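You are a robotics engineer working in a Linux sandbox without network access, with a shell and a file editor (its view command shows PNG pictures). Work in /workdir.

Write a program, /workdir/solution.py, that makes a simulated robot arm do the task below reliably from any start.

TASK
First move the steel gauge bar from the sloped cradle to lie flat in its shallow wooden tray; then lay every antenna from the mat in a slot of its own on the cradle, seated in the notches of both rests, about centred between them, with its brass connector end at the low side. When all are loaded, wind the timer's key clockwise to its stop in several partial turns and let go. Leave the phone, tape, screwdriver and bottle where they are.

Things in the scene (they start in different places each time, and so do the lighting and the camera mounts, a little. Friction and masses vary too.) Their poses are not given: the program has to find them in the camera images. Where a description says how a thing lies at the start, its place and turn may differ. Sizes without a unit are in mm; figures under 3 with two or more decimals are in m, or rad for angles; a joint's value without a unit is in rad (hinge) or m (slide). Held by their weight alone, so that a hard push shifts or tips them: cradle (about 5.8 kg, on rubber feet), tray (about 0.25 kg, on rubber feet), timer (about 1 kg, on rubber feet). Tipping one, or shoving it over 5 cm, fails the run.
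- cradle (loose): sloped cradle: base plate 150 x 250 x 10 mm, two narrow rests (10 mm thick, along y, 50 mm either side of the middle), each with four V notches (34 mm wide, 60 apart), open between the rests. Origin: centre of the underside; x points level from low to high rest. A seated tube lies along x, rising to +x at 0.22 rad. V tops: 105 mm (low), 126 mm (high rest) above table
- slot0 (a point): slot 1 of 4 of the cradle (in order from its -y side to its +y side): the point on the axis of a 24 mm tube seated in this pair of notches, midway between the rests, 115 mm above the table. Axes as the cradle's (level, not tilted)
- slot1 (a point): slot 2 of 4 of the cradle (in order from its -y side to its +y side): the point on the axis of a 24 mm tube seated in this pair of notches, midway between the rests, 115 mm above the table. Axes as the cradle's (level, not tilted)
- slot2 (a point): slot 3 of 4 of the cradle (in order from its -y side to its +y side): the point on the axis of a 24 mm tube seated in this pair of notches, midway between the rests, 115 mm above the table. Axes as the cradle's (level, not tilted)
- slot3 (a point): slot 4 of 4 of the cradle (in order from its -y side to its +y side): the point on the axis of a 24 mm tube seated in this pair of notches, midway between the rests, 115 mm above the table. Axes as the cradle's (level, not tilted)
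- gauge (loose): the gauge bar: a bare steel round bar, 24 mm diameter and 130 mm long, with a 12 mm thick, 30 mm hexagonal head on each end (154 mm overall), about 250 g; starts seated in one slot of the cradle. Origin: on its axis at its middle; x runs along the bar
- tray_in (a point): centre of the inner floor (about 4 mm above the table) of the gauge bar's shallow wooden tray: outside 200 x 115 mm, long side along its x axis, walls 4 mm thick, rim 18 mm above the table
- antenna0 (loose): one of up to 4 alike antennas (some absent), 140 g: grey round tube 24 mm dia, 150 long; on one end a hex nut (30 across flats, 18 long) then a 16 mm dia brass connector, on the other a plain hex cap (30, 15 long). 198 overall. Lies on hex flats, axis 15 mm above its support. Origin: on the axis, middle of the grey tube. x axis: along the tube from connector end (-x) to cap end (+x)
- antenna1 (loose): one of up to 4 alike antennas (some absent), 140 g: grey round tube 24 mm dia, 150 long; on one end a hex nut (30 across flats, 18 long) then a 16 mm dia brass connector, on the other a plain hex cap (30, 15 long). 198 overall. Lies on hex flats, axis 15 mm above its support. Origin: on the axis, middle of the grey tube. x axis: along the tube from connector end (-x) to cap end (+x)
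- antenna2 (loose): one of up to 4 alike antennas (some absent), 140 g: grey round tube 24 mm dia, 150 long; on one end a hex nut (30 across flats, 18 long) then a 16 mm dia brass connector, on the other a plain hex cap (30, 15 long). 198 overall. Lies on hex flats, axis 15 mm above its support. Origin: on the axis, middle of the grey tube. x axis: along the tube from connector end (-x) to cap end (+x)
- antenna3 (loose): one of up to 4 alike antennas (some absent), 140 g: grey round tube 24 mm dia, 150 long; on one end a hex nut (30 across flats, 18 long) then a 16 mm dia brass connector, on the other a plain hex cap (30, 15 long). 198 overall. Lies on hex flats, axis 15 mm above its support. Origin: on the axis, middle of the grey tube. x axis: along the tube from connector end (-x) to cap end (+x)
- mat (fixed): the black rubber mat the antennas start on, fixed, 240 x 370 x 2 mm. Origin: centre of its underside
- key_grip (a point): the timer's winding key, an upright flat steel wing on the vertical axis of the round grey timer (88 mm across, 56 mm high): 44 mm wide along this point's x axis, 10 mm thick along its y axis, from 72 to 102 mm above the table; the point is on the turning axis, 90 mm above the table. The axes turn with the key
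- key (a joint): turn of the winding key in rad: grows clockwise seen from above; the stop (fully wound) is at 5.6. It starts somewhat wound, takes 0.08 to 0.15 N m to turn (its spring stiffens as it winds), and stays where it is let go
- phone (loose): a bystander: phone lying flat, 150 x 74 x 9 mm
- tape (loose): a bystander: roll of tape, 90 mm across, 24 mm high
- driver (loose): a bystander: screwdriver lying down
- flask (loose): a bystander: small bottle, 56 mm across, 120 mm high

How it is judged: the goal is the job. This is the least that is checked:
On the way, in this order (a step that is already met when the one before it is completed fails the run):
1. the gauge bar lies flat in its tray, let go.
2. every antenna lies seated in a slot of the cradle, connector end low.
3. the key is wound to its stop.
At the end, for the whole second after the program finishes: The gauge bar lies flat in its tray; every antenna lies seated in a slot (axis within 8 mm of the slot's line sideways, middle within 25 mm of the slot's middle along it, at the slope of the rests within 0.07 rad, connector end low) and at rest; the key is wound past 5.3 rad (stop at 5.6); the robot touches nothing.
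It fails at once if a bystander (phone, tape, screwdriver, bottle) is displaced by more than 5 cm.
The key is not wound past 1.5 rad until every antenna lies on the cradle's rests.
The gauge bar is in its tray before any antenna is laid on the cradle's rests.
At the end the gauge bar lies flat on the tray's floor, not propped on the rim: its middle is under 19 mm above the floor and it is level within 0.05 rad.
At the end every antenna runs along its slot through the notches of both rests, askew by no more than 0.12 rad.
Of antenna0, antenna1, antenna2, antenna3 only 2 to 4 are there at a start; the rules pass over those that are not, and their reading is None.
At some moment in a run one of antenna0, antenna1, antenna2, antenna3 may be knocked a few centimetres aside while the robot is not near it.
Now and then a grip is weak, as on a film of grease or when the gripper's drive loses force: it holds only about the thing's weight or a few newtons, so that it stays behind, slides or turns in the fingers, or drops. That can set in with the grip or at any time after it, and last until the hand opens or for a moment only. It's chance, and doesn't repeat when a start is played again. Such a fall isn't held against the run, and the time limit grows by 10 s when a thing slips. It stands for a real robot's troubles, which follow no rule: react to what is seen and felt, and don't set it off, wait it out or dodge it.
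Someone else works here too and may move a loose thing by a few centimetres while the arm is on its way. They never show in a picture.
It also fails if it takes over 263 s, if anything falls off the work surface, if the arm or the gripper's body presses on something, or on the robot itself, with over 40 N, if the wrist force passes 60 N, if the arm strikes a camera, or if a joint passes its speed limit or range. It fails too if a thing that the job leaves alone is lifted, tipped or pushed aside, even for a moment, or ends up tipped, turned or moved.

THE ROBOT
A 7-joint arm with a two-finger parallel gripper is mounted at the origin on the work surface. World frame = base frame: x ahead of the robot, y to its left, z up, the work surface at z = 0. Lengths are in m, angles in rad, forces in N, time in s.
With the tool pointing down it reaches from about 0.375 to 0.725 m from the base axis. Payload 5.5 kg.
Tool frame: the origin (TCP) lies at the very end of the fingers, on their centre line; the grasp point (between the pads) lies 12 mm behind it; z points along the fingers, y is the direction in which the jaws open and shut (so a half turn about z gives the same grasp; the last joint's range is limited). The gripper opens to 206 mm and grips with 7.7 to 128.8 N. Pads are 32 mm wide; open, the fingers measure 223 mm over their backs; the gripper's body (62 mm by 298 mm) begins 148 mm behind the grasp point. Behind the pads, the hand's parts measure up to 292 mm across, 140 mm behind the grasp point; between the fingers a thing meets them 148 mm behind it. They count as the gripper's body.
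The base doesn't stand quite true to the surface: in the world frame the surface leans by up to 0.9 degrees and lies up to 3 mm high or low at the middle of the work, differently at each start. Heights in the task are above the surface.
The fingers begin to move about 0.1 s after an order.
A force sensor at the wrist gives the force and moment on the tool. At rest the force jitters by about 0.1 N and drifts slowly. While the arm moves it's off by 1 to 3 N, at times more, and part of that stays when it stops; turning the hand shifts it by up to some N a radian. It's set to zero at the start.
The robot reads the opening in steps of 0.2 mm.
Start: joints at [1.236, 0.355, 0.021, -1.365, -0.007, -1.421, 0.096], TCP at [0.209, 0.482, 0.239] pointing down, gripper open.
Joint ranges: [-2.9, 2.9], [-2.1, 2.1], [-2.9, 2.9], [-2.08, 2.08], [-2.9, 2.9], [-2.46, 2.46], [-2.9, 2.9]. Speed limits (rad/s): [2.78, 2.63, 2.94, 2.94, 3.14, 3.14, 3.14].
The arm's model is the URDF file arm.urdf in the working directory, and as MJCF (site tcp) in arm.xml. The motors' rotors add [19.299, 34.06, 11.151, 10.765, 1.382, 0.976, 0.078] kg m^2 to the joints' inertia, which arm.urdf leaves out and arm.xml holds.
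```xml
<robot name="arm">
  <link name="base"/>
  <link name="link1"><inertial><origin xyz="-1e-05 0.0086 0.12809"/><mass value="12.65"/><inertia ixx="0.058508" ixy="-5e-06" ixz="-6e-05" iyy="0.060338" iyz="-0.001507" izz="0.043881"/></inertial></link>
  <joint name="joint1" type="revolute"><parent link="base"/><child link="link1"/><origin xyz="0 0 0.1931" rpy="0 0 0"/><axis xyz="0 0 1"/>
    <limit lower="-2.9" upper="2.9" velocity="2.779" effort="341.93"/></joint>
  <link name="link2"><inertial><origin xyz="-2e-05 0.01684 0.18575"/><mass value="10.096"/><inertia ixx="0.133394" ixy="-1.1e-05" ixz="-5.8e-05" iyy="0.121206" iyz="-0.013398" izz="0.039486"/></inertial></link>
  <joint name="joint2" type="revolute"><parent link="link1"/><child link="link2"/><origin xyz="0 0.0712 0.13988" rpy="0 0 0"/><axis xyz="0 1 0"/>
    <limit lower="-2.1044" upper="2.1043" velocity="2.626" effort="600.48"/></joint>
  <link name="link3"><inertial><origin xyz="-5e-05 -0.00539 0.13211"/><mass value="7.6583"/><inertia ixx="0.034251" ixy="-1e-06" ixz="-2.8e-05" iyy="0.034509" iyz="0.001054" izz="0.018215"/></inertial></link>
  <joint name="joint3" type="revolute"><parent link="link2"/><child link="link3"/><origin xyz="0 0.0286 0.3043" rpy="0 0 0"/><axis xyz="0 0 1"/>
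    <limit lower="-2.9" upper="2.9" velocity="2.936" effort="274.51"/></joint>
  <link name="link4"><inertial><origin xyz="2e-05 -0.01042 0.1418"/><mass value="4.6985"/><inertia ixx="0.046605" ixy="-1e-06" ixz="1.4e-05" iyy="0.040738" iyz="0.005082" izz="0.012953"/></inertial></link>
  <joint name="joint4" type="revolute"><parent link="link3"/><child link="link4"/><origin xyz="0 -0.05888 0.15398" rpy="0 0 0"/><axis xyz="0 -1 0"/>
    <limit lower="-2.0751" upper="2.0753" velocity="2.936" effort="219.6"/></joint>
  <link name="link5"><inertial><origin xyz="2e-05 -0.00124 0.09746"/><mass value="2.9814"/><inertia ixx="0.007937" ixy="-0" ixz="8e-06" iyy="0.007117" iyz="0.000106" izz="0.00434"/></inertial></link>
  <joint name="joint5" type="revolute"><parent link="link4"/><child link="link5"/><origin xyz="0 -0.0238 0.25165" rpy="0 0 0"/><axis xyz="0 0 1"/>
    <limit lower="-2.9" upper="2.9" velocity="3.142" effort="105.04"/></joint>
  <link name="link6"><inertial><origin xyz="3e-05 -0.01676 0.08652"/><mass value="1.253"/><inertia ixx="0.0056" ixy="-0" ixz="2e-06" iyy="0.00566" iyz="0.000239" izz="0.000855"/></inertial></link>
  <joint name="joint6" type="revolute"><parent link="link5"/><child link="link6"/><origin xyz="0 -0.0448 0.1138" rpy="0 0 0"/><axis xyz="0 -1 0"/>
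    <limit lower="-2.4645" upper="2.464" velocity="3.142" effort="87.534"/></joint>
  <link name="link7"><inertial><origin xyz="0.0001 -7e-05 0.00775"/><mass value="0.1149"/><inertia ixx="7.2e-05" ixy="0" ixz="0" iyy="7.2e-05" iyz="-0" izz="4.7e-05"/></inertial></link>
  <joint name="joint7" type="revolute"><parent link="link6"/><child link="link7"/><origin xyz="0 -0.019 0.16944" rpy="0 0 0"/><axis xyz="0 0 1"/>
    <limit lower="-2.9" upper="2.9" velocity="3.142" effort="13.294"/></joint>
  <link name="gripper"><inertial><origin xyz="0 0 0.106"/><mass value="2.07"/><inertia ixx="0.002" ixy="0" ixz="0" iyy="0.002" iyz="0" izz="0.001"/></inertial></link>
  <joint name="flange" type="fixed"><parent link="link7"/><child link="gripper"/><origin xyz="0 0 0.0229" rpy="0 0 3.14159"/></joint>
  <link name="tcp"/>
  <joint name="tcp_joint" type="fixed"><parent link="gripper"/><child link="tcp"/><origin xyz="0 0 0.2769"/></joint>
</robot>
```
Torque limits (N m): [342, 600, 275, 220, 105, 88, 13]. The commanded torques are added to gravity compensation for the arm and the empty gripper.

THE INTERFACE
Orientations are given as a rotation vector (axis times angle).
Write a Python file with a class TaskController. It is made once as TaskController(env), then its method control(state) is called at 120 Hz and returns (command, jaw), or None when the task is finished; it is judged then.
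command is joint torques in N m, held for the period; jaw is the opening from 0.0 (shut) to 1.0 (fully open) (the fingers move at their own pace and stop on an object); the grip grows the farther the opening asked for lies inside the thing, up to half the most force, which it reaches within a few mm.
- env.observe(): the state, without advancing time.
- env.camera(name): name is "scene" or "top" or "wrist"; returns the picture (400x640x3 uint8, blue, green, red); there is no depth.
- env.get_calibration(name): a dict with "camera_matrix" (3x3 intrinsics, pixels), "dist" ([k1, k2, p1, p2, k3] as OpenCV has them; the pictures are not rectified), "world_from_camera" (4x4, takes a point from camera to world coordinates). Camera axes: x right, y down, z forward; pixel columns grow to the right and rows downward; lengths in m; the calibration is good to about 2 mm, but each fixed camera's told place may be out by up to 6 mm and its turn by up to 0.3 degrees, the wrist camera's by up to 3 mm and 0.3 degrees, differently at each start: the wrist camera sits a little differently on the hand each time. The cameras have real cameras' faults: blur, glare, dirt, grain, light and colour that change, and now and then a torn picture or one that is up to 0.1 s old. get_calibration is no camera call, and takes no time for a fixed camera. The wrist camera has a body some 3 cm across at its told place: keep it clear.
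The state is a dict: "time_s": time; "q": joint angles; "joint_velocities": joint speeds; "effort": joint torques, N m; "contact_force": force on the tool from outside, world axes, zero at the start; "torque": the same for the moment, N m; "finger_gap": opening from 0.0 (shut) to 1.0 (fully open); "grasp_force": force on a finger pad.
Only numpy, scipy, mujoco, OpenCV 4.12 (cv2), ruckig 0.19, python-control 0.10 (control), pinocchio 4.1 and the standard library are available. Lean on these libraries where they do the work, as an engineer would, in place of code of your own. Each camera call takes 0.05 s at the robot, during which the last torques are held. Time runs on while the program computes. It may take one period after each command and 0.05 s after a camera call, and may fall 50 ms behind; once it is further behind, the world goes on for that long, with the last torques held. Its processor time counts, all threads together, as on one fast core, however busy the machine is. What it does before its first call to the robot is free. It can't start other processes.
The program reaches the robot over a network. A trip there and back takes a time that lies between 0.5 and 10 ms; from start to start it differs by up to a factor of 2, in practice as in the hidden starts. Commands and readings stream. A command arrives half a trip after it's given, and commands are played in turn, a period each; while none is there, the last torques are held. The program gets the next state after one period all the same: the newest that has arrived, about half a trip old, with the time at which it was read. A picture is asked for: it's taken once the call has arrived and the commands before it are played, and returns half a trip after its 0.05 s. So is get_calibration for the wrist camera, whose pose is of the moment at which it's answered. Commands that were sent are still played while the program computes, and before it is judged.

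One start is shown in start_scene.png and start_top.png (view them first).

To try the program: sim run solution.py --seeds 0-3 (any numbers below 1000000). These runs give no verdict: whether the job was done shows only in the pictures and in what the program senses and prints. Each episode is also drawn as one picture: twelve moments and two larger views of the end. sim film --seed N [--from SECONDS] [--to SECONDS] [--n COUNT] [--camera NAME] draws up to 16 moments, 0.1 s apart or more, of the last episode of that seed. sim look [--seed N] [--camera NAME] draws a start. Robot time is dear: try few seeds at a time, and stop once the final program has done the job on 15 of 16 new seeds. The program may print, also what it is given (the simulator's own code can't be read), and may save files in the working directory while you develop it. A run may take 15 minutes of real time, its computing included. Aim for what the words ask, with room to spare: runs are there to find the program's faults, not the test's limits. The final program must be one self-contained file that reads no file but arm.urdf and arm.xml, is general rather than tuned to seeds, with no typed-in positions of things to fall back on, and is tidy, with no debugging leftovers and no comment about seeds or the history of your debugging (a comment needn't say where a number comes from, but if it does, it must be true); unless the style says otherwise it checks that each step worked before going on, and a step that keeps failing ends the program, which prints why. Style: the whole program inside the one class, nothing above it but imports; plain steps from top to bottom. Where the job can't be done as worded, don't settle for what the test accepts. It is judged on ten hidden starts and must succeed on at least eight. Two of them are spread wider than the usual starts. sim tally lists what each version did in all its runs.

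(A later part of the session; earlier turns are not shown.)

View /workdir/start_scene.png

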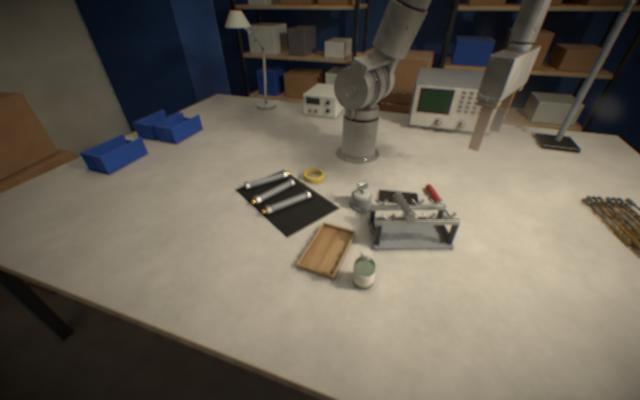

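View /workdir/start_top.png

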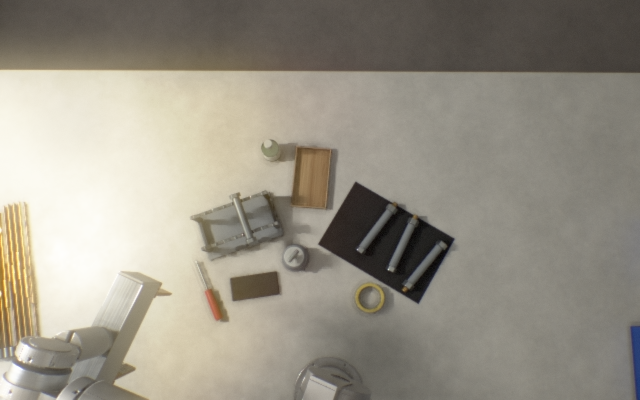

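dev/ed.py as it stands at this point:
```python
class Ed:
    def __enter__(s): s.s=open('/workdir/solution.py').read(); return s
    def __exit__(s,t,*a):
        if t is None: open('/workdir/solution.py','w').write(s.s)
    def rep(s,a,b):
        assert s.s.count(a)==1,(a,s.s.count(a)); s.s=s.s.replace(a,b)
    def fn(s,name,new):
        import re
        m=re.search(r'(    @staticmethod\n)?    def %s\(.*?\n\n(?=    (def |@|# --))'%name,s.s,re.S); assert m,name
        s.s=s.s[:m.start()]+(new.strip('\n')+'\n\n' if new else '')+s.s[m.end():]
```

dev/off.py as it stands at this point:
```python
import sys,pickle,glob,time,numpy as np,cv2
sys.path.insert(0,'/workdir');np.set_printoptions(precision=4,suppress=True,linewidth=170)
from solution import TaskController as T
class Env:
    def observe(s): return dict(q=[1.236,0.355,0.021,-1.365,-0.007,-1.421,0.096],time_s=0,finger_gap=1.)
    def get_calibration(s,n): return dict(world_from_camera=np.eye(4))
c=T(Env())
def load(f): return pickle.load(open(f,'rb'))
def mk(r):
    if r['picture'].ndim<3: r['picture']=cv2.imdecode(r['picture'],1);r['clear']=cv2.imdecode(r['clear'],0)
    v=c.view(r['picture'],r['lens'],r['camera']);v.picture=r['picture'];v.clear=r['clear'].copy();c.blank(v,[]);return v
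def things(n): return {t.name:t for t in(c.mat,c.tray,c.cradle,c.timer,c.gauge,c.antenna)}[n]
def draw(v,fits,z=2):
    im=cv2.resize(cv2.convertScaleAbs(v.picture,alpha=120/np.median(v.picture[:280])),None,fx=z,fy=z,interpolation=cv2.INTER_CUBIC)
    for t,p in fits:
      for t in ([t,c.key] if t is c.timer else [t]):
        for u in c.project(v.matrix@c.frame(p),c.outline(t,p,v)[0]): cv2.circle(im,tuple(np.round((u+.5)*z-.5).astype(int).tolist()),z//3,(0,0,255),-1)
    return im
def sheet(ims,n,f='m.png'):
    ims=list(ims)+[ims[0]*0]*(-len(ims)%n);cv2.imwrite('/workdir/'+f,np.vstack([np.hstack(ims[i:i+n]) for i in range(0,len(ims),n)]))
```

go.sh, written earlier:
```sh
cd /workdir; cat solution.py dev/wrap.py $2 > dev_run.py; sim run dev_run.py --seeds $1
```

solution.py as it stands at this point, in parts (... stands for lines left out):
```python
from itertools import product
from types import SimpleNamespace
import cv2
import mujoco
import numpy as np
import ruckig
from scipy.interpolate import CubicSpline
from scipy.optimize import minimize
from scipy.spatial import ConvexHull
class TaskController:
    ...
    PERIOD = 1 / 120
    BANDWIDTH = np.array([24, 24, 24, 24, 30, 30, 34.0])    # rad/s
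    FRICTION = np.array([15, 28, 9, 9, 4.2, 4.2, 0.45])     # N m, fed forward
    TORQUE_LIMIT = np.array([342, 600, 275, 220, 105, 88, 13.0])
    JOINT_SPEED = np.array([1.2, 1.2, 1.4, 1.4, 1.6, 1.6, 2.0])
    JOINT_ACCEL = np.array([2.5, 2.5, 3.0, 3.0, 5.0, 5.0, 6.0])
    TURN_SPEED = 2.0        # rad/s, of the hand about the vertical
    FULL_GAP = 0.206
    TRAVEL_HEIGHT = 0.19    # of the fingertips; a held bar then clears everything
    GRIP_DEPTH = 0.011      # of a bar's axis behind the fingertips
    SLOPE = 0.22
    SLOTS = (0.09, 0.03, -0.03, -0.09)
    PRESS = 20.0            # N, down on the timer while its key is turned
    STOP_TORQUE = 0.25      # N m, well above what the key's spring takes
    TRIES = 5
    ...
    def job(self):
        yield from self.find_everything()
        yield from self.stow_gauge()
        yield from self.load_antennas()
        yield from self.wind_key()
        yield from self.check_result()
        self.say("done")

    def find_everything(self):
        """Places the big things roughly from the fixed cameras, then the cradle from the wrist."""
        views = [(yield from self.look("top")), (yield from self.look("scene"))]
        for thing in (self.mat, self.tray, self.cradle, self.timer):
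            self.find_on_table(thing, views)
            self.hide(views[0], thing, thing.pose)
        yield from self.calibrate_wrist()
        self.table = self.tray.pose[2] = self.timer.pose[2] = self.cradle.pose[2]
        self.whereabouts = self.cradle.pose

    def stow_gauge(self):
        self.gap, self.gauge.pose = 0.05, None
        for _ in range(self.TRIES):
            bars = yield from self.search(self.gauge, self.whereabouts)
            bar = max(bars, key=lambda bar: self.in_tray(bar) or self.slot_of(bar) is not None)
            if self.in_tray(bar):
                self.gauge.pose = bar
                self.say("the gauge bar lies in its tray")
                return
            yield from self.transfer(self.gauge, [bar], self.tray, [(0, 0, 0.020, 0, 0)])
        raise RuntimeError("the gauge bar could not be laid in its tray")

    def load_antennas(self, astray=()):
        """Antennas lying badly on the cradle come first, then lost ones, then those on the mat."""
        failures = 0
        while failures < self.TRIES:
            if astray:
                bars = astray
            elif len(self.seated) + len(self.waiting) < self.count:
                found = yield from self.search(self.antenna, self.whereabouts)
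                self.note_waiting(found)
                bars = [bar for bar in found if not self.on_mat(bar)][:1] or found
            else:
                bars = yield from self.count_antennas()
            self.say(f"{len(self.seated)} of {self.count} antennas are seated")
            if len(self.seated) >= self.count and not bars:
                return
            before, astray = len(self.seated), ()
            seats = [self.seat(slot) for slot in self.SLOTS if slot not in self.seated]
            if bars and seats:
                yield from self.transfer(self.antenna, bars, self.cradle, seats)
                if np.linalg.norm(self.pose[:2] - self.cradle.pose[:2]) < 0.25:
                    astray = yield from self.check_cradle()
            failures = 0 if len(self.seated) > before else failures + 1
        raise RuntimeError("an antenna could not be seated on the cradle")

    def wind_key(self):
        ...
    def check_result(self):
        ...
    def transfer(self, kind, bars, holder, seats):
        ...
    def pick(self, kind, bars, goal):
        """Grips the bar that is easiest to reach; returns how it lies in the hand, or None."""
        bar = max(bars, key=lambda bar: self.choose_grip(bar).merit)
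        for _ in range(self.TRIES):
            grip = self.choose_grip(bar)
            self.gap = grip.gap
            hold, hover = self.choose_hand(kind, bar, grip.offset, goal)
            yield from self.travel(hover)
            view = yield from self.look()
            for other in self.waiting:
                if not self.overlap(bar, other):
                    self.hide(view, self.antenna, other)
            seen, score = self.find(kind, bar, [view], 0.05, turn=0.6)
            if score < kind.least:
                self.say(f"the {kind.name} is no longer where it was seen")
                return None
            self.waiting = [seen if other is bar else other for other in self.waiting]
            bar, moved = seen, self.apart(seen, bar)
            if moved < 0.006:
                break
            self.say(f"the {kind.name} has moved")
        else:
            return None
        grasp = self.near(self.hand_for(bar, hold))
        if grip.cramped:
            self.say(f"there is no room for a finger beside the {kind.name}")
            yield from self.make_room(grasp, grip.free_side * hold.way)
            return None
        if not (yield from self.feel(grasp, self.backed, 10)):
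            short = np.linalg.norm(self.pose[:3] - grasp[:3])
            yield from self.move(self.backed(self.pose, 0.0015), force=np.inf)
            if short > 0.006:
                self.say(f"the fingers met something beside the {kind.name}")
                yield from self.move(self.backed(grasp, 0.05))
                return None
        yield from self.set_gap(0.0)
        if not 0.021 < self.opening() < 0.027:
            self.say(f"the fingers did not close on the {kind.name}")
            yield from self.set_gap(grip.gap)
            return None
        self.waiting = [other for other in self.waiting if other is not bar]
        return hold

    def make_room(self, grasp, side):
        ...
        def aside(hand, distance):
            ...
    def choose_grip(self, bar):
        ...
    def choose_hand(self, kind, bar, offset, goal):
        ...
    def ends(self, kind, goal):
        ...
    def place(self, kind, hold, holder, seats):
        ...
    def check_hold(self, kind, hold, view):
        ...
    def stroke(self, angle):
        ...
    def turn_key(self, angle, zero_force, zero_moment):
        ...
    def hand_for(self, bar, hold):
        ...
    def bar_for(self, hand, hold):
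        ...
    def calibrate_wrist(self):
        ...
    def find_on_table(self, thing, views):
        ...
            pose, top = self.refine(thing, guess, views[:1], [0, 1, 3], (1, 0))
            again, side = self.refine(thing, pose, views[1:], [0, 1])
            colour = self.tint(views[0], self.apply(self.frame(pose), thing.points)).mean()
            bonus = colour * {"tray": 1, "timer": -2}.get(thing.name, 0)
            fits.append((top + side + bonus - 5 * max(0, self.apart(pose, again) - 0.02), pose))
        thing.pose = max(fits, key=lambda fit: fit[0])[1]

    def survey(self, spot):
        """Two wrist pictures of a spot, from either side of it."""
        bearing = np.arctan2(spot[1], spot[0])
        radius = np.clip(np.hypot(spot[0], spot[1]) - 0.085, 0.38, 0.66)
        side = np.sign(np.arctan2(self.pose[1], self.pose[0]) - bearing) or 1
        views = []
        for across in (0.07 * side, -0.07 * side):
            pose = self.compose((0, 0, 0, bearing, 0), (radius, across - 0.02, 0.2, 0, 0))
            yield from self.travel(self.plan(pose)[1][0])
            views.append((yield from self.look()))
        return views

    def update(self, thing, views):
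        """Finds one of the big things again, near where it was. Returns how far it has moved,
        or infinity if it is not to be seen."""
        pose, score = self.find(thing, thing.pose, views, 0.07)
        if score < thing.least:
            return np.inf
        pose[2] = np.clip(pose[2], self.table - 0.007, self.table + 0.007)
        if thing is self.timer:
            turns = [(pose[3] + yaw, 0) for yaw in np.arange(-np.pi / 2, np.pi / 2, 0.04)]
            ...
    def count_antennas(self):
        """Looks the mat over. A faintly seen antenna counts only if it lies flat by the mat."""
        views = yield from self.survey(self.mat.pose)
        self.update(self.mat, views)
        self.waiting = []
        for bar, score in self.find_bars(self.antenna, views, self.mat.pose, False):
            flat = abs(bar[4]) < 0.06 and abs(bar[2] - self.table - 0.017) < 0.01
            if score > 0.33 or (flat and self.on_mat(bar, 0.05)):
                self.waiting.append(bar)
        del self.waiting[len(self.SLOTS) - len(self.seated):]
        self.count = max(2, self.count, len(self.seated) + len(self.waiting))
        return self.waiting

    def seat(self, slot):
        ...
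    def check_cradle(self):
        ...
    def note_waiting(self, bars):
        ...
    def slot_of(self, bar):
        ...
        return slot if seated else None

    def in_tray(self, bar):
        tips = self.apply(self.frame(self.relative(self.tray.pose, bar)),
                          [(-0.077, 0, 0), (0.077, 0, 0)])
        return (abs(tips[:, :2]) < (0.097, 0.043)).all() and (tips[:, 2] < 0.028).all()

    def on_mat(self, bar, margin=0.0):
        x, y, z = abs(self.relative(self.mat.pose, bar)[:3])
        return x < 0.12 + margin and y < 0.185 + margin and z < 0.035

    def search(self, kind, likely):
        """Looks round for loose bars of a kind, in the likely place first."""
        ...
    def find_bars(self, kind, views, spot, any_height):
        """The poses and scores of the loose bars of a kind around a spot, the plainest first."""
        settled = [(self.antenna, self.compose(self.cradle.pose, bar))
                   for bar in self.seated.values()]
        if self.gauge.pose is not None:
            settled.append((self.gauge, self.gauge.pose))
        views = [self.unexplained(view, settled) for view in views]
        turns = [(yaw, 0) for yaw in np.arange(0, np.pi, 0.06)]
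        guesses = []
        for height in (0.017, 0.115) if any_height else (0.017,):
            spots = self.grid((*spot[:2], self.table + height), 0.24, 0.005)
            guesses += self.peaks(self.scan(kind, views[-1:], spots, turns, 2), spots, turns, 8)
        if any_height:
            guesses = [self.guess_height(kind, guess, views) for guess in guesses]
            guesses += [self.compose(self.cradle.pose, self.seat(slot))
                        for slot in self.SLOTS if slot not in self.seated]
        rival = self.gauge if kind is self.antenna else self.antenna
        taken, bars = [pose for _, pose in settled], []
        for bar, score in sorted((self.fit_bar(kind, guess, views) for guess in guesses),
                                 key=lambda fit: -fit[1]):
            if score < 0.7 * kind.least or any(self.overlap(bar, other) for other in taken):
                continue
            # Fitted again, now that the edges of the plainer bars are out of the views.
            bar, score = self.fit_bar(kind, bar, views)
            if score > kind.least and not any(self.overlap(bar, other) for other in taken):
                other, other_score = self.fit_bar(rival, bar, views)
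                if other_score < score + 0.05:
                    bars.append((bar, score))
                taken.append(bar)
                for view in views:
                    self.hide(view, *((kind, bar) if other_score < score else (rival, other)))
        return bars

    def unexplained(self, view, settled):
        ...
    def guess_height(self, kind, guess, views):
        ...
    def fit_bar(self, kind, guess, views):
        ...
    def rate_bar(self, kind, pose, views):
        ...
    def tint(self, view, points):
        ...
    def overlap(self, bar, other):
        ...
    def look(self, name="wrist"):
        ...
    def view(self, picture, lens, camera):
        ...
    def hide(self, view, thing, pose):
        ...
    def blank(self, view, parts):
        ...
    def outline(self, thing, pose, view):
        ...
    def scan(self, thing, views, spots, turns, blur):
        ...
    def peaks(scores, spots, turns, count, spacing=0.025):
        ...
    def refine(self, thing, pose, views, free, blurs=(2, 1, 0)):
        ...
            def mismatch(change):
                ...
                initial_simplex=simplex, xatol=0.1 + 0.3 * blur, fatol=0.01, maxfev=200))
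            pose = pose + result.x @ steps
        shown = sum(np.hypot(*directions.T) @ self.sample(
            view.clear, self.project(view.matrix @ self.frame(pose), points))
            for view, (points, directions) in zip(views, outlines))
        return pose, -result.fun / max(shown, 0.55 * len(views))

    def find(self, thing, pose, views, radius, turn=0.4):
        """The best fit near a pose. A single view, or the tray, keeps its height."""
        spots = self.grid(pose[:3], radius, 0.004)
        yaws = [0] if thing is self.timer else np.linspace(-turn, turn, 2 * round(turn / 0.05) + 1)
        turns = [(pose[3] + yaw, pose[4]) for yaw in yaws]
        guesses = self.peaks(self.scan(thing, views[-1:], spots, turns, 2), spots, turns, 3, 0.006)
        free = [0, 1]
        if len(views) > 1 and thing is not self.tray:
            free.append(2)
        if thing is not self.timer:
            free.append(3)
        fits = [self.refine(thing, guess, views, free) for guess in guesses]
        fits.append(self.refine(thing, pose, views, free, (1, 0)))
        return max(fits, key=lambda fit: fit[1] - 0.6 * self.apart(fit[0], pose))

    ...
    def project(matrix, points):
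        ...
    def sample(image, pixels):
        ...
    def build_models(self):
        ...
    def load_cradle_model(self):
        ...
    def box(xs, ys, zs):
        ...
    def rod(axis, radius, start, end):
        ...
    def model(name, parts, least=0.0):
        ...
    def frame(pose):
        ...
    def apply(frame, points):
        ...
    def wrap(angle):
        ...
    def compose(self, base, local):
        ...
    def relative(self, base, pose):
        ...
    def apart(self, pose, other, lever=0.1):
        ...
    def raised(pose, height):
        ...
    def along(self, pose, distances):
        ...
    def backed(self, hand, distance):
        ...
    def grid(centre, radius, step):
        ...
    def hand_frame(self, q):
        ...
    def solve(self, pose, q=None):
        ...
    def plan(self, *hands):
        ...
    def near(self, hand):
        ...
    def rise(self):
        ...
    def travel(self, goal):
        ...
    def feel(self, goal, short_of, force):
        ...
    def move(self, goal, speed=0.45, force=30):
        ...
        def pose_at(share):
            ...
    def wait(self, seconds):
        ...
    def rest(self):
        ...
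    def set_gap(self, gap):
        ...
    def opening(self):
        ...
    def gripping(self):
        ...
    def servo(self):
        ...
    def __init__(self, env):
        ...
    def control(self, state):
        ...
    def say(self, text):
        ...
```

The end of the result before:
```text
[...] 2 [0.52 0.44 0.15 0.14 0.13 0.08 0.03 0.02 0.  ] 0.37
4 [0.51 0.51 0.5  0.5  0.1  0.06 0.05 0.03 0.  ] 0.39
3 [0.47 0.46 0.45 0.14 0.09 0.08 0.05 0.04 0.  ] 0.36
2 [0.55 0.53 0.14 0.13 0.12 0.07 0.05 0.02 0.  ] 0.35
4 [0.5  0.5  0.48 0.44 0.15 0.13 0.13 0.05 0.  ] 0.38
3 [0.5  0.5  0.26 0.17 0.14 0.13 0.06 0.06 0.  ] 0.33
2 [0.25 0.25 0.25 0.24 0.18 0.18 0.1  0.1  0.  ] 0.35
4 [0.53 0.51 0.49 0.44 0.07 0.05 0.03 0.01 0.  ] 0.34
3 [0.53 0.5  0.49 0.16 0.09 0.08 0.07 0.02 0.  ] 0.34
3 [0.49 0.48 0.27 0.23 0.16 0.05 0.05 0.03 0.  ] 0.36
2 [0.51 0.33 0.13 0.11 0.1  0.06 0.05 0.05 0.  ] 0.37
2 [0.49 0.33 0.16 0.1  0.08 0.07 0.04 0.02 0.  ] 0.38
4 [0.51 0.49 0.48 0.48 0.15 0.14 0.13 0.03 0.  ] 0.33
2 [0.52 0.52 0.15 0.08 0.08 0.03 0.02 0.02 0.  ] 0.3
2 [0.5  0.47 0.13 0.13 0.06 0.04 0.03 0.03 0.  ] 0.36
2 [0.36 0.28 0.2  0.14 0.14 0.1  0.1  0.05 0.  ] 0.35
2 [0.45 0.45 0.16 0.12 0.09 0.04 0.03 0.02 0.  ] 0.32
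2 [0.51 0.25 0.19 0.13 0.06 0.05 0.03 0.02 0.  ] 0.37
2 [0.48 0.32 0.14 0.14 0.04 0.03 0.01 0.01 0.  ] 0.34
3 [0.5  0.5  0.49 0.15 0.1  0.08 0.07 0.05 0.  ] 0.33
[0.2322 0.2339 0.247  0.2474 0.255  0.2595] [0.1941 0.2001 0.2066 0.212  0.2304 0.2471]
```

```bash
cd /workdir; python - <<'E'
s=open('dev/t12.py').read()
a=s.index("    r=load");b=s.index("    s=sorted")
s=s[:a]+'''    r=load(f)[1];vs=[mk(r[i]),mk(r[i+1])];top=mk(r[i]);c.table=0;c.antenna.least=.15
    for th in(c.mat,c.tray,c.cradle,c.timer):
        c.find_on_table(th,vs);c.hide(vs[0],th,th.pose)
    t=time.time();L=[(p,s) for p,s in c.find_bars(c.antenna,[top],c.mat.pose,False) if c.on_mat(p*(1,1,0,1,1))]
'''+s[b:].replace("+[0];","+[0]*3;")
open('dev/t13.py','w').write(s)
E
python dev/t13.py
```

```text
4 [0.4  0.34 0.32 0.29 0.   0.   0.  ] 0.73
3 [0.49 0.46 0.45 0.   0.   0.  ] 0.65
3 [0.53 0.52 0.5  0.   0.   0.  ] 0.68
4 [0.45 0.44 0.4  0.35 0.   0.   0.  ] 0.76
3 [0.51 0.48 0.48 0.   0.   0.  ] 0.61
4 [0.48 0.48 0.48 0.46 0.   0.   0.  ] 0.76
3 [0.44 0.43 0.4  0.   0.   0.  ] 0.73
3 [0.5  0.5  0.48 0.   0.   0.  ] 0.69
3 [0.47 0.47 0.46 0.   0.   0.  ] 0.68
4 [0.51 0.49 0.48 0.45 0.   0.   0.  ] 0.73
4 [0.48 0.48 0.44 0.41 0.   0.   0.  ] 0.62
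4 [0.47 0.44 0.35 0.28 0.   0.   0.  ] 0.72
4 [0.49 0.47 0.46 0.29 0.   0.   0.  ] 0.73
2 [0.47 0.45 0.   0.   0.  ] 0.72
4 [0.5  0.5  0.46 0.41 0.   0.   0.  ] 0.67
2 [0.49 0.32 0.   0.   0.  ] 0.64
3 [0.49 0.48 0.47 0.   0.   0.  ] 0.71
3 [0.48 0.48 0.46 0.   0.   0.  ] 0.65
3 [0.49 0.43 0.33 0.   0.   0.  ] 0.58
2 [0.5  0.44 0.   0.   0.  ] 0.53
4 [0.52 0.51 0.51 0.48 0.   0.   0.  ] 0.7
3 [0.46 0.46 0.45 0.   0.   0.  ] 0.72
2 [0.54 0.53 0.   0.   0.  ] 0.67
4 [0.51 0.5  0.48 0.44 0.   0.   0.  ] 0.63
3 [0.5  0.48 0.46 0.   0.   0.  ] 0.68
2 [0.44 0.43 0.   0.   0.  ] 0.64
4 [0.53 0.52 0.49 0.43 0.   0.   0.  ] 0.65
3 [0.53 0.48 0.48 0.   0.   0.  ] 0.66
3 [0.49 0.48 0.45 0.   0.   0.  ] 0.64
2 [0.5  0.46 0.   0.   0.  ] 0.63
2 [0.5  0.48 0.   0.   0.  ] 0.69
4 [0.51 0.49 0.48 0.42 0.   0.   0.  ] 0.63
2 [0.53 0.51 0.   0.   0.  ] 0.6
2 [0.49 0.45 0.   0.   0.  ] 0.59
2 [0.38 0.26 0.   0.   0.  ] 0.58
2 [0.45 0.44 0.   0.   0.  ] 0.6
2 [0.5  0.48 0.   0.   0.  ] 0.62
2 [0.47 0.45 0.   0.   0.  ] 0.61
3 [0.5  0.49 0.49 0.   0.   0.  ] 0.64
[0.2646 0.2801 0.2896 0.2923 0.3186 0.334 ] [0 0 0 0 0 0]
```

```bash
cd /workdir/dev; python - <<'E'
from ed import Ed
with Ed() as e:
    e.fn('find_everything','''
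    def find_everything(self):
        """Places the big things roughly and counts the antennas with the fixed cameras, then
        places the cradle exactly with the wrist camera."""
        overview = yield from self.look("top")
        views = [(yield from self.look("top")), (yield from self.look("scene"))]
        for thing in (self.mat, self.tray, self.cradle, self.timer):
            self.find_on_table(thing, views)
            self.hide(views[0], thing, thing.pose)
        bars = [np.array([*bar[:2], 0.017, bar[3], 0])
                for bar, _ in self.find_bars(self.antenna, [overview], self.mat.pose, False)]
        self.waiting = [bar for bar in bars if self.by_mat(bar, 0)][:len(self.SLOTS)]
        self.count = len(self.waiting)
        self.say(f"there are {self.count} antennas on the mat")
        yield from self.calibrate_wrist()
        self.table = self.tray.pose[2] = self.timer.pose[2] = self.cradle.pose[2]
        self.whereabouts = self.cradle.pose
''')
    e.rep("def on_mat(self, bar, margin=0.0):","def by_mat(self, bar, margin=0.08):")
    e.rep("self.on_mat(bar, 0.05)","self.by_mat(bar)")
    e.s=e.s.replace("self.on_mat(","self.by_mat(")
    e.rep("self.table + height), 0.24, 0.005)","self.table + height), 0.28, 0.005)")
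    e.fn('survey','''
    def survey(self, spot):
        """Two wrist pictures of a spot, from either side of it; of the mat, square to its sides."""
        bearing = np.arctan2(spot[1], spot[0])
        yaw = bearing + self.wrap(2 * (spot[3] - bearing)) / 2 * (spot is self.mat.pose)
        middle = self.compose((*spot[:2], 0, yaw, 0), (-0.085, -0.02, 0.2, 0, 0))
        middle[:2] *= np.clip(np.hypot(*middle[:2]), 0.38, 0.66) / np.hypot(*middle[:2])
        side = np.sign(np.arctan2(self.pose[1], self.pose[0]) - bearing) or 1
        views = []
        for across in (0.07 * side, -0.07 * side):
            hand = self.compose(middle, (0, across, 0, 0, 0))
            hand[:2] *= max(1, 0.38 / np.hypot(*hand[:2]))
            yield from self.travel(self.plan(hand)[1][0])
            views.append((yield from self.look()))
        return views
''')
    e.rep("self.find(kind, bar, [view], 0.05, turn=0.6)","self.find(kind, bar, [view], 0.05, turn=0.6, inertia=2.0)")
    e.rep("radius, turn=0.4):\n        \"\"\"The best fit near a pose. A single view, or the tray, keeps its height.\"\"\"","radius, turn=0.4, inertia=0.6):\n        \"\"\"The best fit near a pose, which loses inertia in score for each metre it has moved.\n        The height is kept if there is a single view, and for the tray.\"\"\"")
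    e.rep("fit[1] - 0.6 * self.apart","fit[1] - inertia * self.apart")
E
cd ..; awk 'length>100' solution.py; cat > dev/t14.py <<'E'
from off import *
bad=0;n=0
def tr(g):
    c.goal=g;return iter(())
def lk(): return iter(())
c.travel=tr;c.look=lk
for r in np.arange(.3,.85,.05):
  for b in(-.9,-.4,.6):
    for y in np.arange(-1.57,1.57,.2):
        c.mat.pose=np.array([r*np.cos(b),r*np.sin(b),0,y,0]);n+=1
        try: list(c.survey(c.mat.pose))
        except TypeError: bad+=1;print(r,b,y)
print(n,bad)
E
python dev/t14.py; cp solution.py dev/sol_v_f.py; rm -f data/run_*; sh dev/go.sh 102-103;
```

```text
528 0
seed 102: ran (129.36 s, 12.95 s of it while the program computed)
  peaks (forces smoothed over 0.04 s; joint_speed as a share of its limit): {'wrist_N': 37.14, 'joint_speed': 0.64}; upsets: ['antenna2 knocked at 10.1 s', 'tray was moved 26 mm at 21.2 s']
  printed:
    tag 2172b85d
       1.1 s  there are 2 antennas on the mat
      33.3 s  the gauge bar lies in its tray
      38.1 s  0 of 2 antennas are seated
      58.4 s  1 of 2 antennas are seated
      78.9 s  2 of 2 antennas are seated
      93.2 s  the key has turned 1.90 rad
     103.8 s  the key has turned 3.80 rad
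     113.7 s  the key has turned 5.27 rad, to its stop
     119.3 s  the key has turned 5.29 rad, to its stop
     122.7 s  the gauge bar lies in its tray
     127.5 s  done
seed 103: ran (132.77 s, 12.42 s of it while the program computed)
  peaks (forces smoothed over 0.04 s; joint_speed as a share of its limit): {'wrist_N': 40.09, 'joint_speed': 0.64}; upsets: ['antenna3 knocked at 21.9 s', 'tray was moved 18 mm at 22.3 s']
  printed:
    tag 46478a16
       1.1 s  there are 2 antennas on the mat
      34.4 s  the gauge bar lies in its tray
      39.3 s  0 of 2 antennas are seated
      60.0 s  1 of 2 antennas are seated
      81.8 s  2 of 2 antennas are seated
      95.9 s  the key has turned 1.90 rad
     106.5 s  the key has turned 3.80 rad
     114.9 s  the key has turned 5.41 rad, to its stop
     122.5 s  the key has turned 5.45 rad, to its stop
     126.1 s  the gauge bar lies in its tray
     130.9 s  done
seed 102 drawn, picture: /workdir/pics/film_79_102.png
seed 103 drawn, picture: /workdir/pics/film_79_103.png
2 run
```

```bash
cd /workdir; grep -E "bars antenna|find antenna|seated \[" data/run_*.txt | cut -c10-130; cat > dev/t15.py <<'E'
from off import *
for f in glob.glob('data/run_*.pkl'):
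    L=load(f)[0];F=L[:,22:25];n=np.linalg.norm(F,axis=1);i=n.argmax();print(f)
    for j in range(i-60,i+31,6): print('%.2f'%L[j,0],F[j].round(1),L[j,25:28].round(2),'gap %.4f gf %.0f'%(L[j,28],L[j,29]),L[j,30:34],L[j,36])
E
python dev/t15.py
```

```text
2172b85d.txt:   1.1 bars antenna [ 0.4594 -0.1679  0.0154  0.1803  0.0266] 0.445 [0]
2172b85d.txt:   1.1 bars antenna [ 0.4808 -0.2554  0.0209  0.3831  0.0093] 0.434 [0]
2172b85d.txt:  38.1 bars antenna [ 0.4746 -0.2624  0.01    0.3844  0.0264] 0.527 [13, 14]
2172b85d.txt:  38.1 bars antenna [ 0.5016 -0.1225  0.0097  0.2711  0.0108] 0.466 [13, 14]
2172b85d.txt:  41.0 find antenna [ 0.4746 -0.2621  0.01    0.3892  0.0264] 0.6 [15]
2172b85d.txt:  54.8 seated [-0.0001  0.0911  0.1135 -0.0003  0.2165]
2172b85d.txt:  58.4 bars antenna [ 0.5017 -0.1224  0.0104  0.2682  0.0187] 0.474 [20, 21]
2172b85d.txt:  61.8 find antenna [ 0.5029 -0.1227  0.0104  0.276   0.0187] 0.443 [22]
2172b85d.txt:  75.2 seated [-0.0001  0.091   0.1134  0.0008  0.2141]
2172b85d.txt:  75.2 seated [ 0.0004  0.0306  0.1142 -0.0025  0.224 ]
2172b85d.txt: 127.5 seated [0.0002 0.091  0.1132 0.0015 0.2126]
2172b85d.txt: 127.5 seated [ 0.0006  0.0306  0.1141 -0.0034  0.2249]
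46478a16.txt:   1.1 bars antenna [ 0.451  -0.3495  0.0188  3.1675  0.0297] 0.386 [0]
46478a16.txt:   1.1 bars antenna [ 0.4348 -0.0666  0.0134  6.2196  0.0326] 0.278 [0]
46478a16.txt:  39.3 bars antenna [ 0.4327 -0.0808  0.0131  6.2201  0.0089] 0.534 [13, 14]
46478a16.txt:  39.3 bars antenna [ 0.4582 -0.4564  0.0104  3.1464  0.0039] 0.37 [13, 14]
46478a16.txt:  42.8 find antenna [ 0.4324 -0.0806  0.0131  6.2279  0.0089] 0.524 [15]
46478a16.txt:  56.4 seated [ 0.0022  0.0916  0.113  -0.0031  0.2258]
46478a16.txt:  60.0 bars antenna [ 0.4577 -0.4566  0.0106  3.1358  0.0229] 0.373 [20, 21]
46478a16.txt:  64.2 find antenna [ 0.4583 -0.4585  0.0106  3.169   0.0229] 0.273 [22]
46478a16.txt:  78.2 seated [ 0.0021  0.0915  0.113  -0.0011  0.2186]
46478a16.txt:  78.2 seated [-0.0007  0.0312  0.1142 -0.0062  0.2285]
46478a16.txt: 130.9 seated [ 0.0021  0.0914  0.1133 -0.0044  0.2218]
46478a16.txt: 130.9 seated [-0.0006  0.0313  0.1144 -0.0065  0.2334]
data/run_46478a16.pkl
91.70 [ 0.7 -0.9 22.1] [-0.3  -0.23  0.08] gap 0.0098 gf 57 [0.4863 0.1257 0.0744 0.1396] 0.0085
91.75 [ 0.2 -1.8 22.3] [-0.47 -0.25  0.09] gap 0.0098 gf 57 [0.4864 0.1256 0.0745 0.1096] 0.0085
91.80 [ 0.2 -2.4 22.2] [-0.63 -0.27  0.09] gap 0.0098 gf 57 [0.4864 0.1255 0.0745 0.0796] 0.0085
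91.85 [ 0.4 -2.7 22.4] [-0.8  -0.28  0.09] gap 0.0098 gf 57 [0.4864 0.1254 0.0745 0.0496] 0.0085
91.90 [ 0.3 -3.3 22. ] [-0.97 -0.29  0.09] gap 0.0098 gf 57 [0.4864 0.1252 0.0745 0.0196] 0.0085
91.95 [ 0.4 -4.6 21.7] [-1.13 -0.29  0.1 ] gap 0.0098 gf 57 [ 0.4864  0.1251  0.0746 -0.0104] 0.0085
92.00 [ 0.2 -4.9 21.5] [-1.3  -0.29  0.09] gap 0.0098 gf 57 [ 0.4864  0.125   0.0746 -0.0404] 0.0085
92.05 [-1.  -4.7 22.6] [-1.41  0.09  0.09] gap 0.0098 gf 57 [ 0.4864  0.1248  0.0746 -0.0704] 0.0085
92.10 [-3.3 -2.5 29.3] [-0.51  0.91  0.1 ] gap 0.0098 gf 57 [ 0.4863  0.1248  0.0746 -0.1004] 0.0085
92.15 [-1.5 -1.7 39.8] [-0.4   0.26  0.09] gap 0.0098 gf 57 [ 0.4862  0.1247  0.0747 -0.1304] 0.0085
92.20 [-1.5 -2.9 40.3] [-0.57  0.3   0.09] gap 0.0098 gf 57 [ 0.4862  0.1247  0.0748 -0.1604] 0.0085
92.25 [-1.7 -3.2 39.9] [-0.71  0.33  0.09] gap 0.0098 gf 57 [ 0.4862  0.1247  0.0749 -0.1904] 0.0085
92.30 [-1.5 -3.9 39.5] [-0.87  0.36  0.09] gap 0.0098 gf 57 [ 0.4861  0.1247  0.075  -0.2204] 0.0085
92.35 [-2.5 -1.6 31.2] [-0.38  0.62  0.1 ] gap 0.0098 gf 57 [ 0.4861  0.1246  0.075  -0.2504] 0.0085
92.40 [-1.8 -1.9 28.7] [-0.36  0.47  0.09] gap 0.0098 gf 57 [ 0.486   0.1246  0.075  -0.2804] 0.0085
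92.45 [-0.6 -2.4 29.8] [-0.36  0.09  0.09] gap 0.0098 gf 57 [ 0.486   0.1246  0.075  -0.3104] 0.0085
data/run_2172b85d.pkl
88.46 [ 0.7 -0.5 13.2] [ 0.21 -0.15 -0.08] gap 0.0098 gf 57 [0.4568 0.0629 0.0729 0.0218] 0.0085
88.51 [ 0.7 -1.  12.9] [ 0.08 -0.18 -0.07] gap 0.0098 gf 57 [0.4568 0.0629 0.0729 0.0218] 0.0085
88.56 [ 0.8 -1.9 13.3] [-0.2  -0.22 -0.07] gap 0.0098 gf 57 [0.4568 0.0628 0.0729 0.0218] 0.0085
88.61 [ 1.  -1.8 18.6] [-0.21 -0.25 -0.07] gap 0.0098 gf 57 [0.4568 0.0628 0.073  0.021 ] 0.0085
88.66 [ 1.  -1.7 19.2] [-0.19 -0.25  0.1 ] gap 0.0098 gf 57 [0.4569 0.0627 0.073  0.0156] 0.0085
88.71 [ 1.  -1.7 19. ] [-0.21 -0.24  0.1 ] gap 0.0098 gf 57 [0.4569 0.0627 0.073  0.0052] 0.0085
88.76 [ 1.  -1.9 19.3] [-0.23 -0.23  0.11] gap 0.0098 gf 57 [ 0.4569  0.0626  0.0731 -0.0103] 0.0085
88.81 [ 1.  -1.9 19.4] [-0.27 -0.2   0.11] gap 0.0098 gf 57 [ 0.4569  0.0626  0.0731 -0.0307] 0.0085
88.86 [-0.2 -0.5 19. ] [0.16 0.11 0.11] gap 0.0098 gf 57 [ 0.4569  0.0626  0.0731 -0.0561] 0.0085
88.91 [-1.8 -1.3 26.2] [-0.19  0.79  0.11] gap 0.0098 gf 57 [ 0.4568  0.0626  0.0732 -0.0857] 0.0085
88.96 [-1.   0.5 38.4] [0.65 0.31 0.11] gap 0.0098 gf 57 [ 0.4567  0.0626  0.0733 -0.1157] 0.0085
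89.01 [-0.3 -2.4 37.8] [-0.42  0.14  0.1 ] gap 0.0098 gf 57 [ 0.4567  0.0626  0.0734 -0.1457] 0.0085
89.06 [-1.1 -0.9 36.6] [0.08 0.39 0.1 ] gap 0.0098 gf 57 [ 0.4566  0.0626  0.0735 -0.1757] 0.0085
89.11 [-1.2 -0.9 36.8] [0.05 0.42 0.1 ] gap 0.0098 gf 57 [ 0.4566  0.0626  0.0736 -0.2057] 0.0085
89.16 [-0.7 -1.6 36.7] [0.02 0.47 0.1 ] gap 0.0098 gf 57 [ 0.4566  0.0626  0.0736 -0.2357] 0.0085
89.21 [-0.7 -1.6 36.9] [-0.01  0.51  0.11] gap 0.0098 gf 57 [ 0.4565  0.0626  0.0737 -0.2657] 0.0085
```

```bash
cd /workdir/dev; python - <<'E'
from ed import Ed
with Ed() as e:
    e.rep('''inertia=2.0)
            if score < kind.least:''','''inertia=2.0)
            if score < 0.18:''')
    e.rep('"""Looks the mat over. A faintly seen antenna counts only if it lies flat by the mat."""','"""Looks over and around the mat. A faintly seen antenna counts only if it lies flat."""')
E
cd ..; sed -n 38,200p solution.py; md5sum solution.py; sim run solution.py --seeds 200-207
```

```text

    # ------------------------------------------------------------------ the job

    def job(self):
        yield from self.find_everything()
        yield from self.stow_gauge()
        yield from self.load_antennas()
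        yield from self.wind_key()
        yield from self.check_result()
        self.say("done")

    def find_everything(self):
        """Places the big things roughly and counts the antennas with the fixed cameras, then
        places the cradle exactly with the wrist camera."""
        overview = yield from self.look("top")
        views = [(yield from self.look("top")), (yield from self.look("scene"))]
        for thing in (self.mat, self.tray, self.cradle, self.timer):
            self.find_on_table(thing, views)
            self.hide(views[0], thing, thing.pose)
        bars = [np.array([*bar[:2], 0.017, bar[3], 0])
                for bar, _ in self.find_bars(self.antenna, [overview], self.mat.pose, False)]
        self.waiting = [bar for bar in bars if self.by_mat(bar, 0)][:len(self.SLOTS)]
        self.count = len(self.waiting)
        self.say(f"there are {self.count} antennas on the mat")
        yield from self.calibrate_wrist()
        self.table = self.tray.pose[2] = self.timer.pose[2] = self.cradle.pose[2]
        self.whereabouts = self.cradle.pose

    def stow_gauge(self):
        self.gap, self.gauge.pose = 0.05, None
        for _ in range(self.TRIES):
            bars = yield from self.search(self.gauge, self.whereabouts)
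            bar = max(bars, key=lambda bar: self.in_tray(bar) or self.slot_of(bar) is not None)
            if self.in_tray(bar):
                self.gauge.pose = bar
                self.say("the gauge bar lies in its tray")
                return
            yield from self.transfer(self.gauge, [bar], self.tray, [(0, 0, 0.020, 0, 0)])
        raise RuntimeError("the gauge bar could not be laid in its tray")

    def load_antennas(self, astray=()):
        """Antennas lying badly on the cradle come first, then lost ones, then those on the mat."""
        failures = 0
        while failures < self.TRIES:
            if astray:
                bars = astray
            elif len(self.seated) + len(self.waiting) < self.count:
                found = yield from self.search(self.antenna, self.whereabouts)
                self.note_waiting(found)
                bars = [bar for bar in found if not self.by_mat(bar)][:1] or found
            else:
                bars = yield from self.count_antennas()
            self.say(f"{len(self.seated)} of {self.count} antennas are seated")
            if len(self.seated) >= self.count and not bars:
                return
            before, astray = len(self.seated), ()
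            seats = [self.seat(slot) for slot in self.SLOTS if slot not in self.seated]
            if bars and seats:
                yield from self.transfer(self.antenna, bars, self.cradle, seats)
                if np.linalg.norm(self.pose[:2] - self.cradle.pose[:2]) < 0.25:
                    astray = yield from self.check_cradle()
            failures = 0 if len(self.seated) > before else failures + 1
        raise RuntimeError("an antenna could not be seated on the cradle")

    def wind_key(self):
        """Winds in strokes until two grips in a row have met the stop."""
        views = yield from self.survey(self.timer.pose)
        self.update(self.timer, views)
        wound, stops = 0.0, 0
        for _ in range(4 + self.TRIES):
            turned, stopped = yield from self.stroke(1.9)
            wound += turned
            stops = stops + 1 if stopped and turned < 0.3 else int(stopped)
            self.say(f"the key has turned {wound:.2f} rad" + (", to its stop" if stopped else ""))
            if stops == 2:
                yield from self.rise()
                return
        raise RuntimeError("the key could not be wound to its stop")

    def check_result(self):
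        """Looks the tray and cradle over once more and puts right what was disturbed meanwhile."""
        self.whereabouts = self.tray.pose
        yield from self.stow_gauge()
        astray = yield from self.check_cradle()
        if len(self.seated) < self.count:
            self.whereabouts = self.cradle.pose
            yield from self.load_antennas(astray)

    # ------------------------------------------------------------------ handling

    def transfer(self, kind, bars, holder, seats):
        """Tries to move one of the bars to one of the seats, which are poses on the holder."""
        hold = yield from self.pick(kind, bars, self.compose(holder.pose, seats[0]))
        self.holding = hold is not None
        if self.holding:
            if (yield from self.rise()):
                self.check_hold(kind, hold, (yield from self.look()))
                droop = 0.11 * abs(np.sin(self.bar_for(self.pose, hold)[4])) - 0.025
                self.height = self.TRAVEL_HEIGHT + np.clip(droop, 0, 0.06)
                yield from self.place(kind, hold, holder, seats)
            if not self.gripping():
                self.say(f"the {kind.name} slipped out of the hand")
            self.holding, self.height = False, self.TRAVEL_HEIGHT
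            yield from self.set_gap(0.044)
        self.whereabouts = self.pose[:5]
        yield from self.rise()

    def pick(self, kind, bars, goal):
        """Grips the bar that is easiest to reach; returns how it lies in the hand, or None."""
        bar = max(bars, key=lambda bar: self.choose_grip(bar).merit)
        for _ in range(self.TRIES):
            grip = self.choose_grip(bar)
            self.gap = grip.gap
            hold, hover = self.choose_hand(kind, bar, grip.offset, goal)
            yield from self.travel(hover)
            view = yield from self.look()
            for other in self.waiting:
                if not self.overlap(bar, other):
                    self.hide(view, self.antenna, other)
            seen, score = self.find(kind, bar, [view], 0.05, turn=0.6, inertia=2.0)
            if score < 0.18:
                self.say(f"the {kind.name} is no longer where it was seen")
                return None
            self.waiting = [seen if other is bar else other for other in self.waiting]
            bar, moved = seen, self.apart(seen, bar)
            if moved < 0.006:
                break
            self.say(f"the {kind.name} has moved")
        else:
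            return None
        grasp = self.near(self.hand_for(bar, hold))
        if grip.cramped:
            self.say(f"there is no room for a finger beside the {kind.name}")
            yield from self.make_room(grasp, grip.free_side * hold.way)
            return None
        if not (yield from self.feel(grasp, self.backed, 10)):
            short = np.linalg.norm(self.pose[:3] - grasp[:3])
            yield from self.move(self.backed(self.pose, 0.0015), force=np.inf)
            if short > 0.006:
                self.say(f"the fingers met something beside the {kind.name}")
                yield from self.move(self.backed(grasp, 0.05))
                return None
        yield from self.set_gap(0.0)
        if not 0.021 < self.opening() < 0.027:
            self.say(f"the fingers did not close on the {kind.name}")
            yield from self.set_gap(grip.gap)
            return None
        self.waiting = [other for other in self.waiting if other is not bar]
        return hold

    def make_room(self, grasp, side):
        """Feels into the groove beside a bar with a fingertip and rakes it to its free side."""
        def aside(hand, distance):
            return np.append(self.apply(self.frame(hand), (0, side * distance, 0)), hand[3:])

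        yield from self.set_gap(0.034)
        yield from self.feel(aside(self.backed(grasp, 0.008), 0.005), self.backed, 4)
        yield from self.move(self.backed(self.pose, 0.0006), force=np.inf)
        yield from self.move(aside(self.pose, 0.018), speed=0.02, force=12)
        yield from self.move(aside(self.pose, -0.001), force=np.inf)

    def choose_grip(self, bar):
        """The place along a bar and the opening that keep the fingers clearest of other things."""
c05f2335da0ef589d2639f8b64011bf7  solution.py
seed 200: ran (172.47 s, 16.44 s of it while the program computed)
  peaks (forces smoothed over 0.04 s; joint_speed as a share of its limit): {'wrist_N': 30.13, 'joint_speed': 0.64}
  printed:
       1.1 s  there are 4 antennas on the mat
      30.2 s  the gauge bar lies in its tray
      34.6 s  0 of 4 antennas are seated
      57.4 s  1 of 4 antennas are seated
      80.1 s  2 of 4 antennas are seated
     101.3 s  3 of 4 antennas are seated
     122.7 s  4 of 4 antennas are seated
     136.6 s  the key has turned 1.90 rad
     147.2 s  the key has turned 3.80 rad
     157.1 s  the key has turned 5.29 rad, to its stop
     162.7 s  the key has turned 5.32 rad, to its stop
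     166.0 s  the gauge bar lies in its tray
     170.4 s  done
seed 201: ran (93.73 s, 10.76 s of it while the program computed)
  peaks (forces smoothed over 0.04 s; joint_speed as a share of its limit): {'wrist_N': 6.35, 'joint_speed': 0.64}; upsets: ['antenna1 knocked at 10.1 s']
  printed:
       1.1 s  there are 3 antennas on the mat
      31.0 s  the gauge bar lies in its tray
      36.1 s  0 of 3 antennas are seated
      56.0 s  1 of 3 antennas are seated
      78.4 s  2 of 3 antennas are seated
      82.7 s  the antenna has moved
      83.6 s  the antenna has moved
      92.0 s  the antenna has shifted in the hand
      92.0 s  stopped: the cradle is out of reach
seed 202: ran (128.63 s, 12.33 s of it while the program computed)
  peaks (forces smoothed over 0.04 s; joint_speed as a share of its limit): {'wrist_N': 34.26, 'joint_speed': 0.64}; upsets: ['antenna1 knocked at 31.5 s']
  printed:
       1.1 s  there are 2 antennas on the mat
      29.5 s  the gauge bar lies in its tray
      34.3 s  0 of 2 antennas are seated
      56.4 s  1 of 2 antennas are seated
      78.4 s  2 of 2 antennas are seated
      92.4 s  the key has turned 1.90 rad
     103.0 s  the key has turned 3.80 rad
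     111.8 s  the key has turned 5.70 rad, to its stop
     118.9 s  the key has turned 5.74 rad, to its stop
     122.2 s  the gauge bar lies in its tray
     126.7 s  done
seed 203: ran (151.77 s, 15.16 s of it while the program computed)
  peaks (forces smoothed over 0.04 s; joint_speed as a share of its limit): {'wrist_N': 31.88, 'joint_speed': 0.64}; upsets: ['antenna3 knocked at 13.7 s', 'tray was moved 23 mm at 22.2 s']
  printed:
       1.1 s  there are 3 antennas on the mat
      31.4 s  the gauge bar lies in its tray
      36.5 s  0 of 3 antennas are seated
      56.9 s  1 of 3 antennas are seated
      78.9 s  2 of 3 antennas are seated
     101.4 s  3 of 3 antennas are seated
     115.5 s  the key has turned 1.90 rad
     126.1 s  the key has turned 3.80 rad
     135.7 s  the key has turned 5.09 rad, to its stop
     141.5 s  the key has turned 5.12 rad, to its stop
     144.9 s  the gauge bar lies in its tray
     149.8 s  done
seed 204: ran (129.12 s, 12.55 s of it while the program computed)
  peaks (forces smoothed over 0.04 s; joint_speed as a share of its limit): {'wrist_N': 27.93, 'joint_speed': 0.64}; upsets: ['antenna0 knocked at 22.3 s']
  printed:
       1.1 s  there are 2 antennas on the mat
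      30.4 s  the gauge bar lies in its tray
      34.9 s  0 of 2 antennas are seated
      57.0 s  1 of 2 antennas are seated
      79.4 s  2 of 2 antennas are seated
      94.4 s  the key has turned 1.90 rad
     103.3 s  the key has turned 3.80 rad
     113.6 s  the key has turned 5.57 rad, to its stop
     119.1 s  the key has turned 5.59 rad, to its stop
     122.5 s  the gauge bar lies in its tray
     127.3 s  done
seed 205: ran (159.57 s, 15.56 s of it while the program computed)
  peaks (forces smoothed over 0.04 s; joint_speed as a share of its limit): {'wrist_N': 25.61, 'joint_speed': 0.64}; upsets: ['antenna0 knocked at 12.6 s', 'tray was moved 21 mm at 22.0 s']
  printed:
       1.1 s  there are 3 antennas on the mat
      33.6 s  the gauge bar lies in its tray
      38.5 s  0 of 3 antennas are seated
      60.9 s  1 of 3 antennas are seated
      73.5 s  the antenna touched down too early
      85.3 s  2 of 3 antennas are seated
     111.1 s  3 of 3 antennas are seated
     126.2 s  the key has turned 1.90 rad
     134.8 s  the key has turned 3.80 rad
     144.1 s  the key has turned 5.07 rad, to its stop
     149.5 s  the key has turned 5.16 rad, to its stop
     152.9 s  the gauge bar lies in its tray
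     157.6 s  done
seed 206: ran (134.59 s, 13.27 s of it while the program computed)
  peaks (forces smoothed over 0.04 s; joint_speed as a share of its limit): {'wrist_N': 30.08, 'joint_speed': 0.64}; upsets: ['tray was moved 22 mm at 22.1 s', 'antenna3 knocked at 56.1 s']
  printed:
       1.1 s  there are 2 antennas on the mat
      33.1 s  the gauge bar lies in its tray
      37.4 s  0 of 2 antennas are seated
      61.7 s  1 of 2 antennas are seated
      83.8 s  2 of 2 antennas are seated
      98.0 s  the key has turned 1.90 rad
     108.5 s  the key has turned 3.80 rad
     118.6 s  the key has turned 5.53 rad, to its stop
     124.4 s  the key has turned 5.56 rad, to its stop
     127.6 s  the gauge bar lies in its tray
     132.7 s  done
seed 207: ran (134.69 s, 13.23 s of it while the program computed)
  peaks (forces smoothed over 0.04 s; joint_speed as a share of its limit): {'wrist_N': 31.07, 'joint_speed': 0.64}; upsets: ['tray was moved 16 mm at 21.1 s', 'antenna2 knocked at 45.0 s']
  printed:
       1.1 s  there are 2 antennas on the mat
      33.0 s  the gauge bar lies in its tray
      37.8 s  0 of 2 antennas are seated
      60.7 s  1 of 2 antennas are seated
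      84.4 s  2 of 2 antennas are seated
      98.7 s  the key has turned 1.90 rad
     109.3 s  the key has turned 3.80 rad
     119.4 s  the key has turned 5.48 rad, to its stop
     124.6 s  the key has turned 5.50 rad, to its stop
     128.0 s  the gauge bar lies in its tray
     132.8 s  done
seed 200 drawn, picture: /workdir/pics/film_87_200.png
seed 201 drawn, picture: /workdir/pics/film_87_201.png
seed 202 drawn, picture: /workdir/pics/film_87_202.png
seed 203 drawn, picture: /workdir/pics/film_87_203.png
seed 204 drawn, picture: /workdir/pics/film_87_204.png
seed 205 drawn, picture: /workdir/pics/film_87_205.png
seed 206 drawn, picture: /workdir/pics/film_87_206.png
seed 207 drawn, picture: /workdir/pics/film_87_207.png
8 run
```

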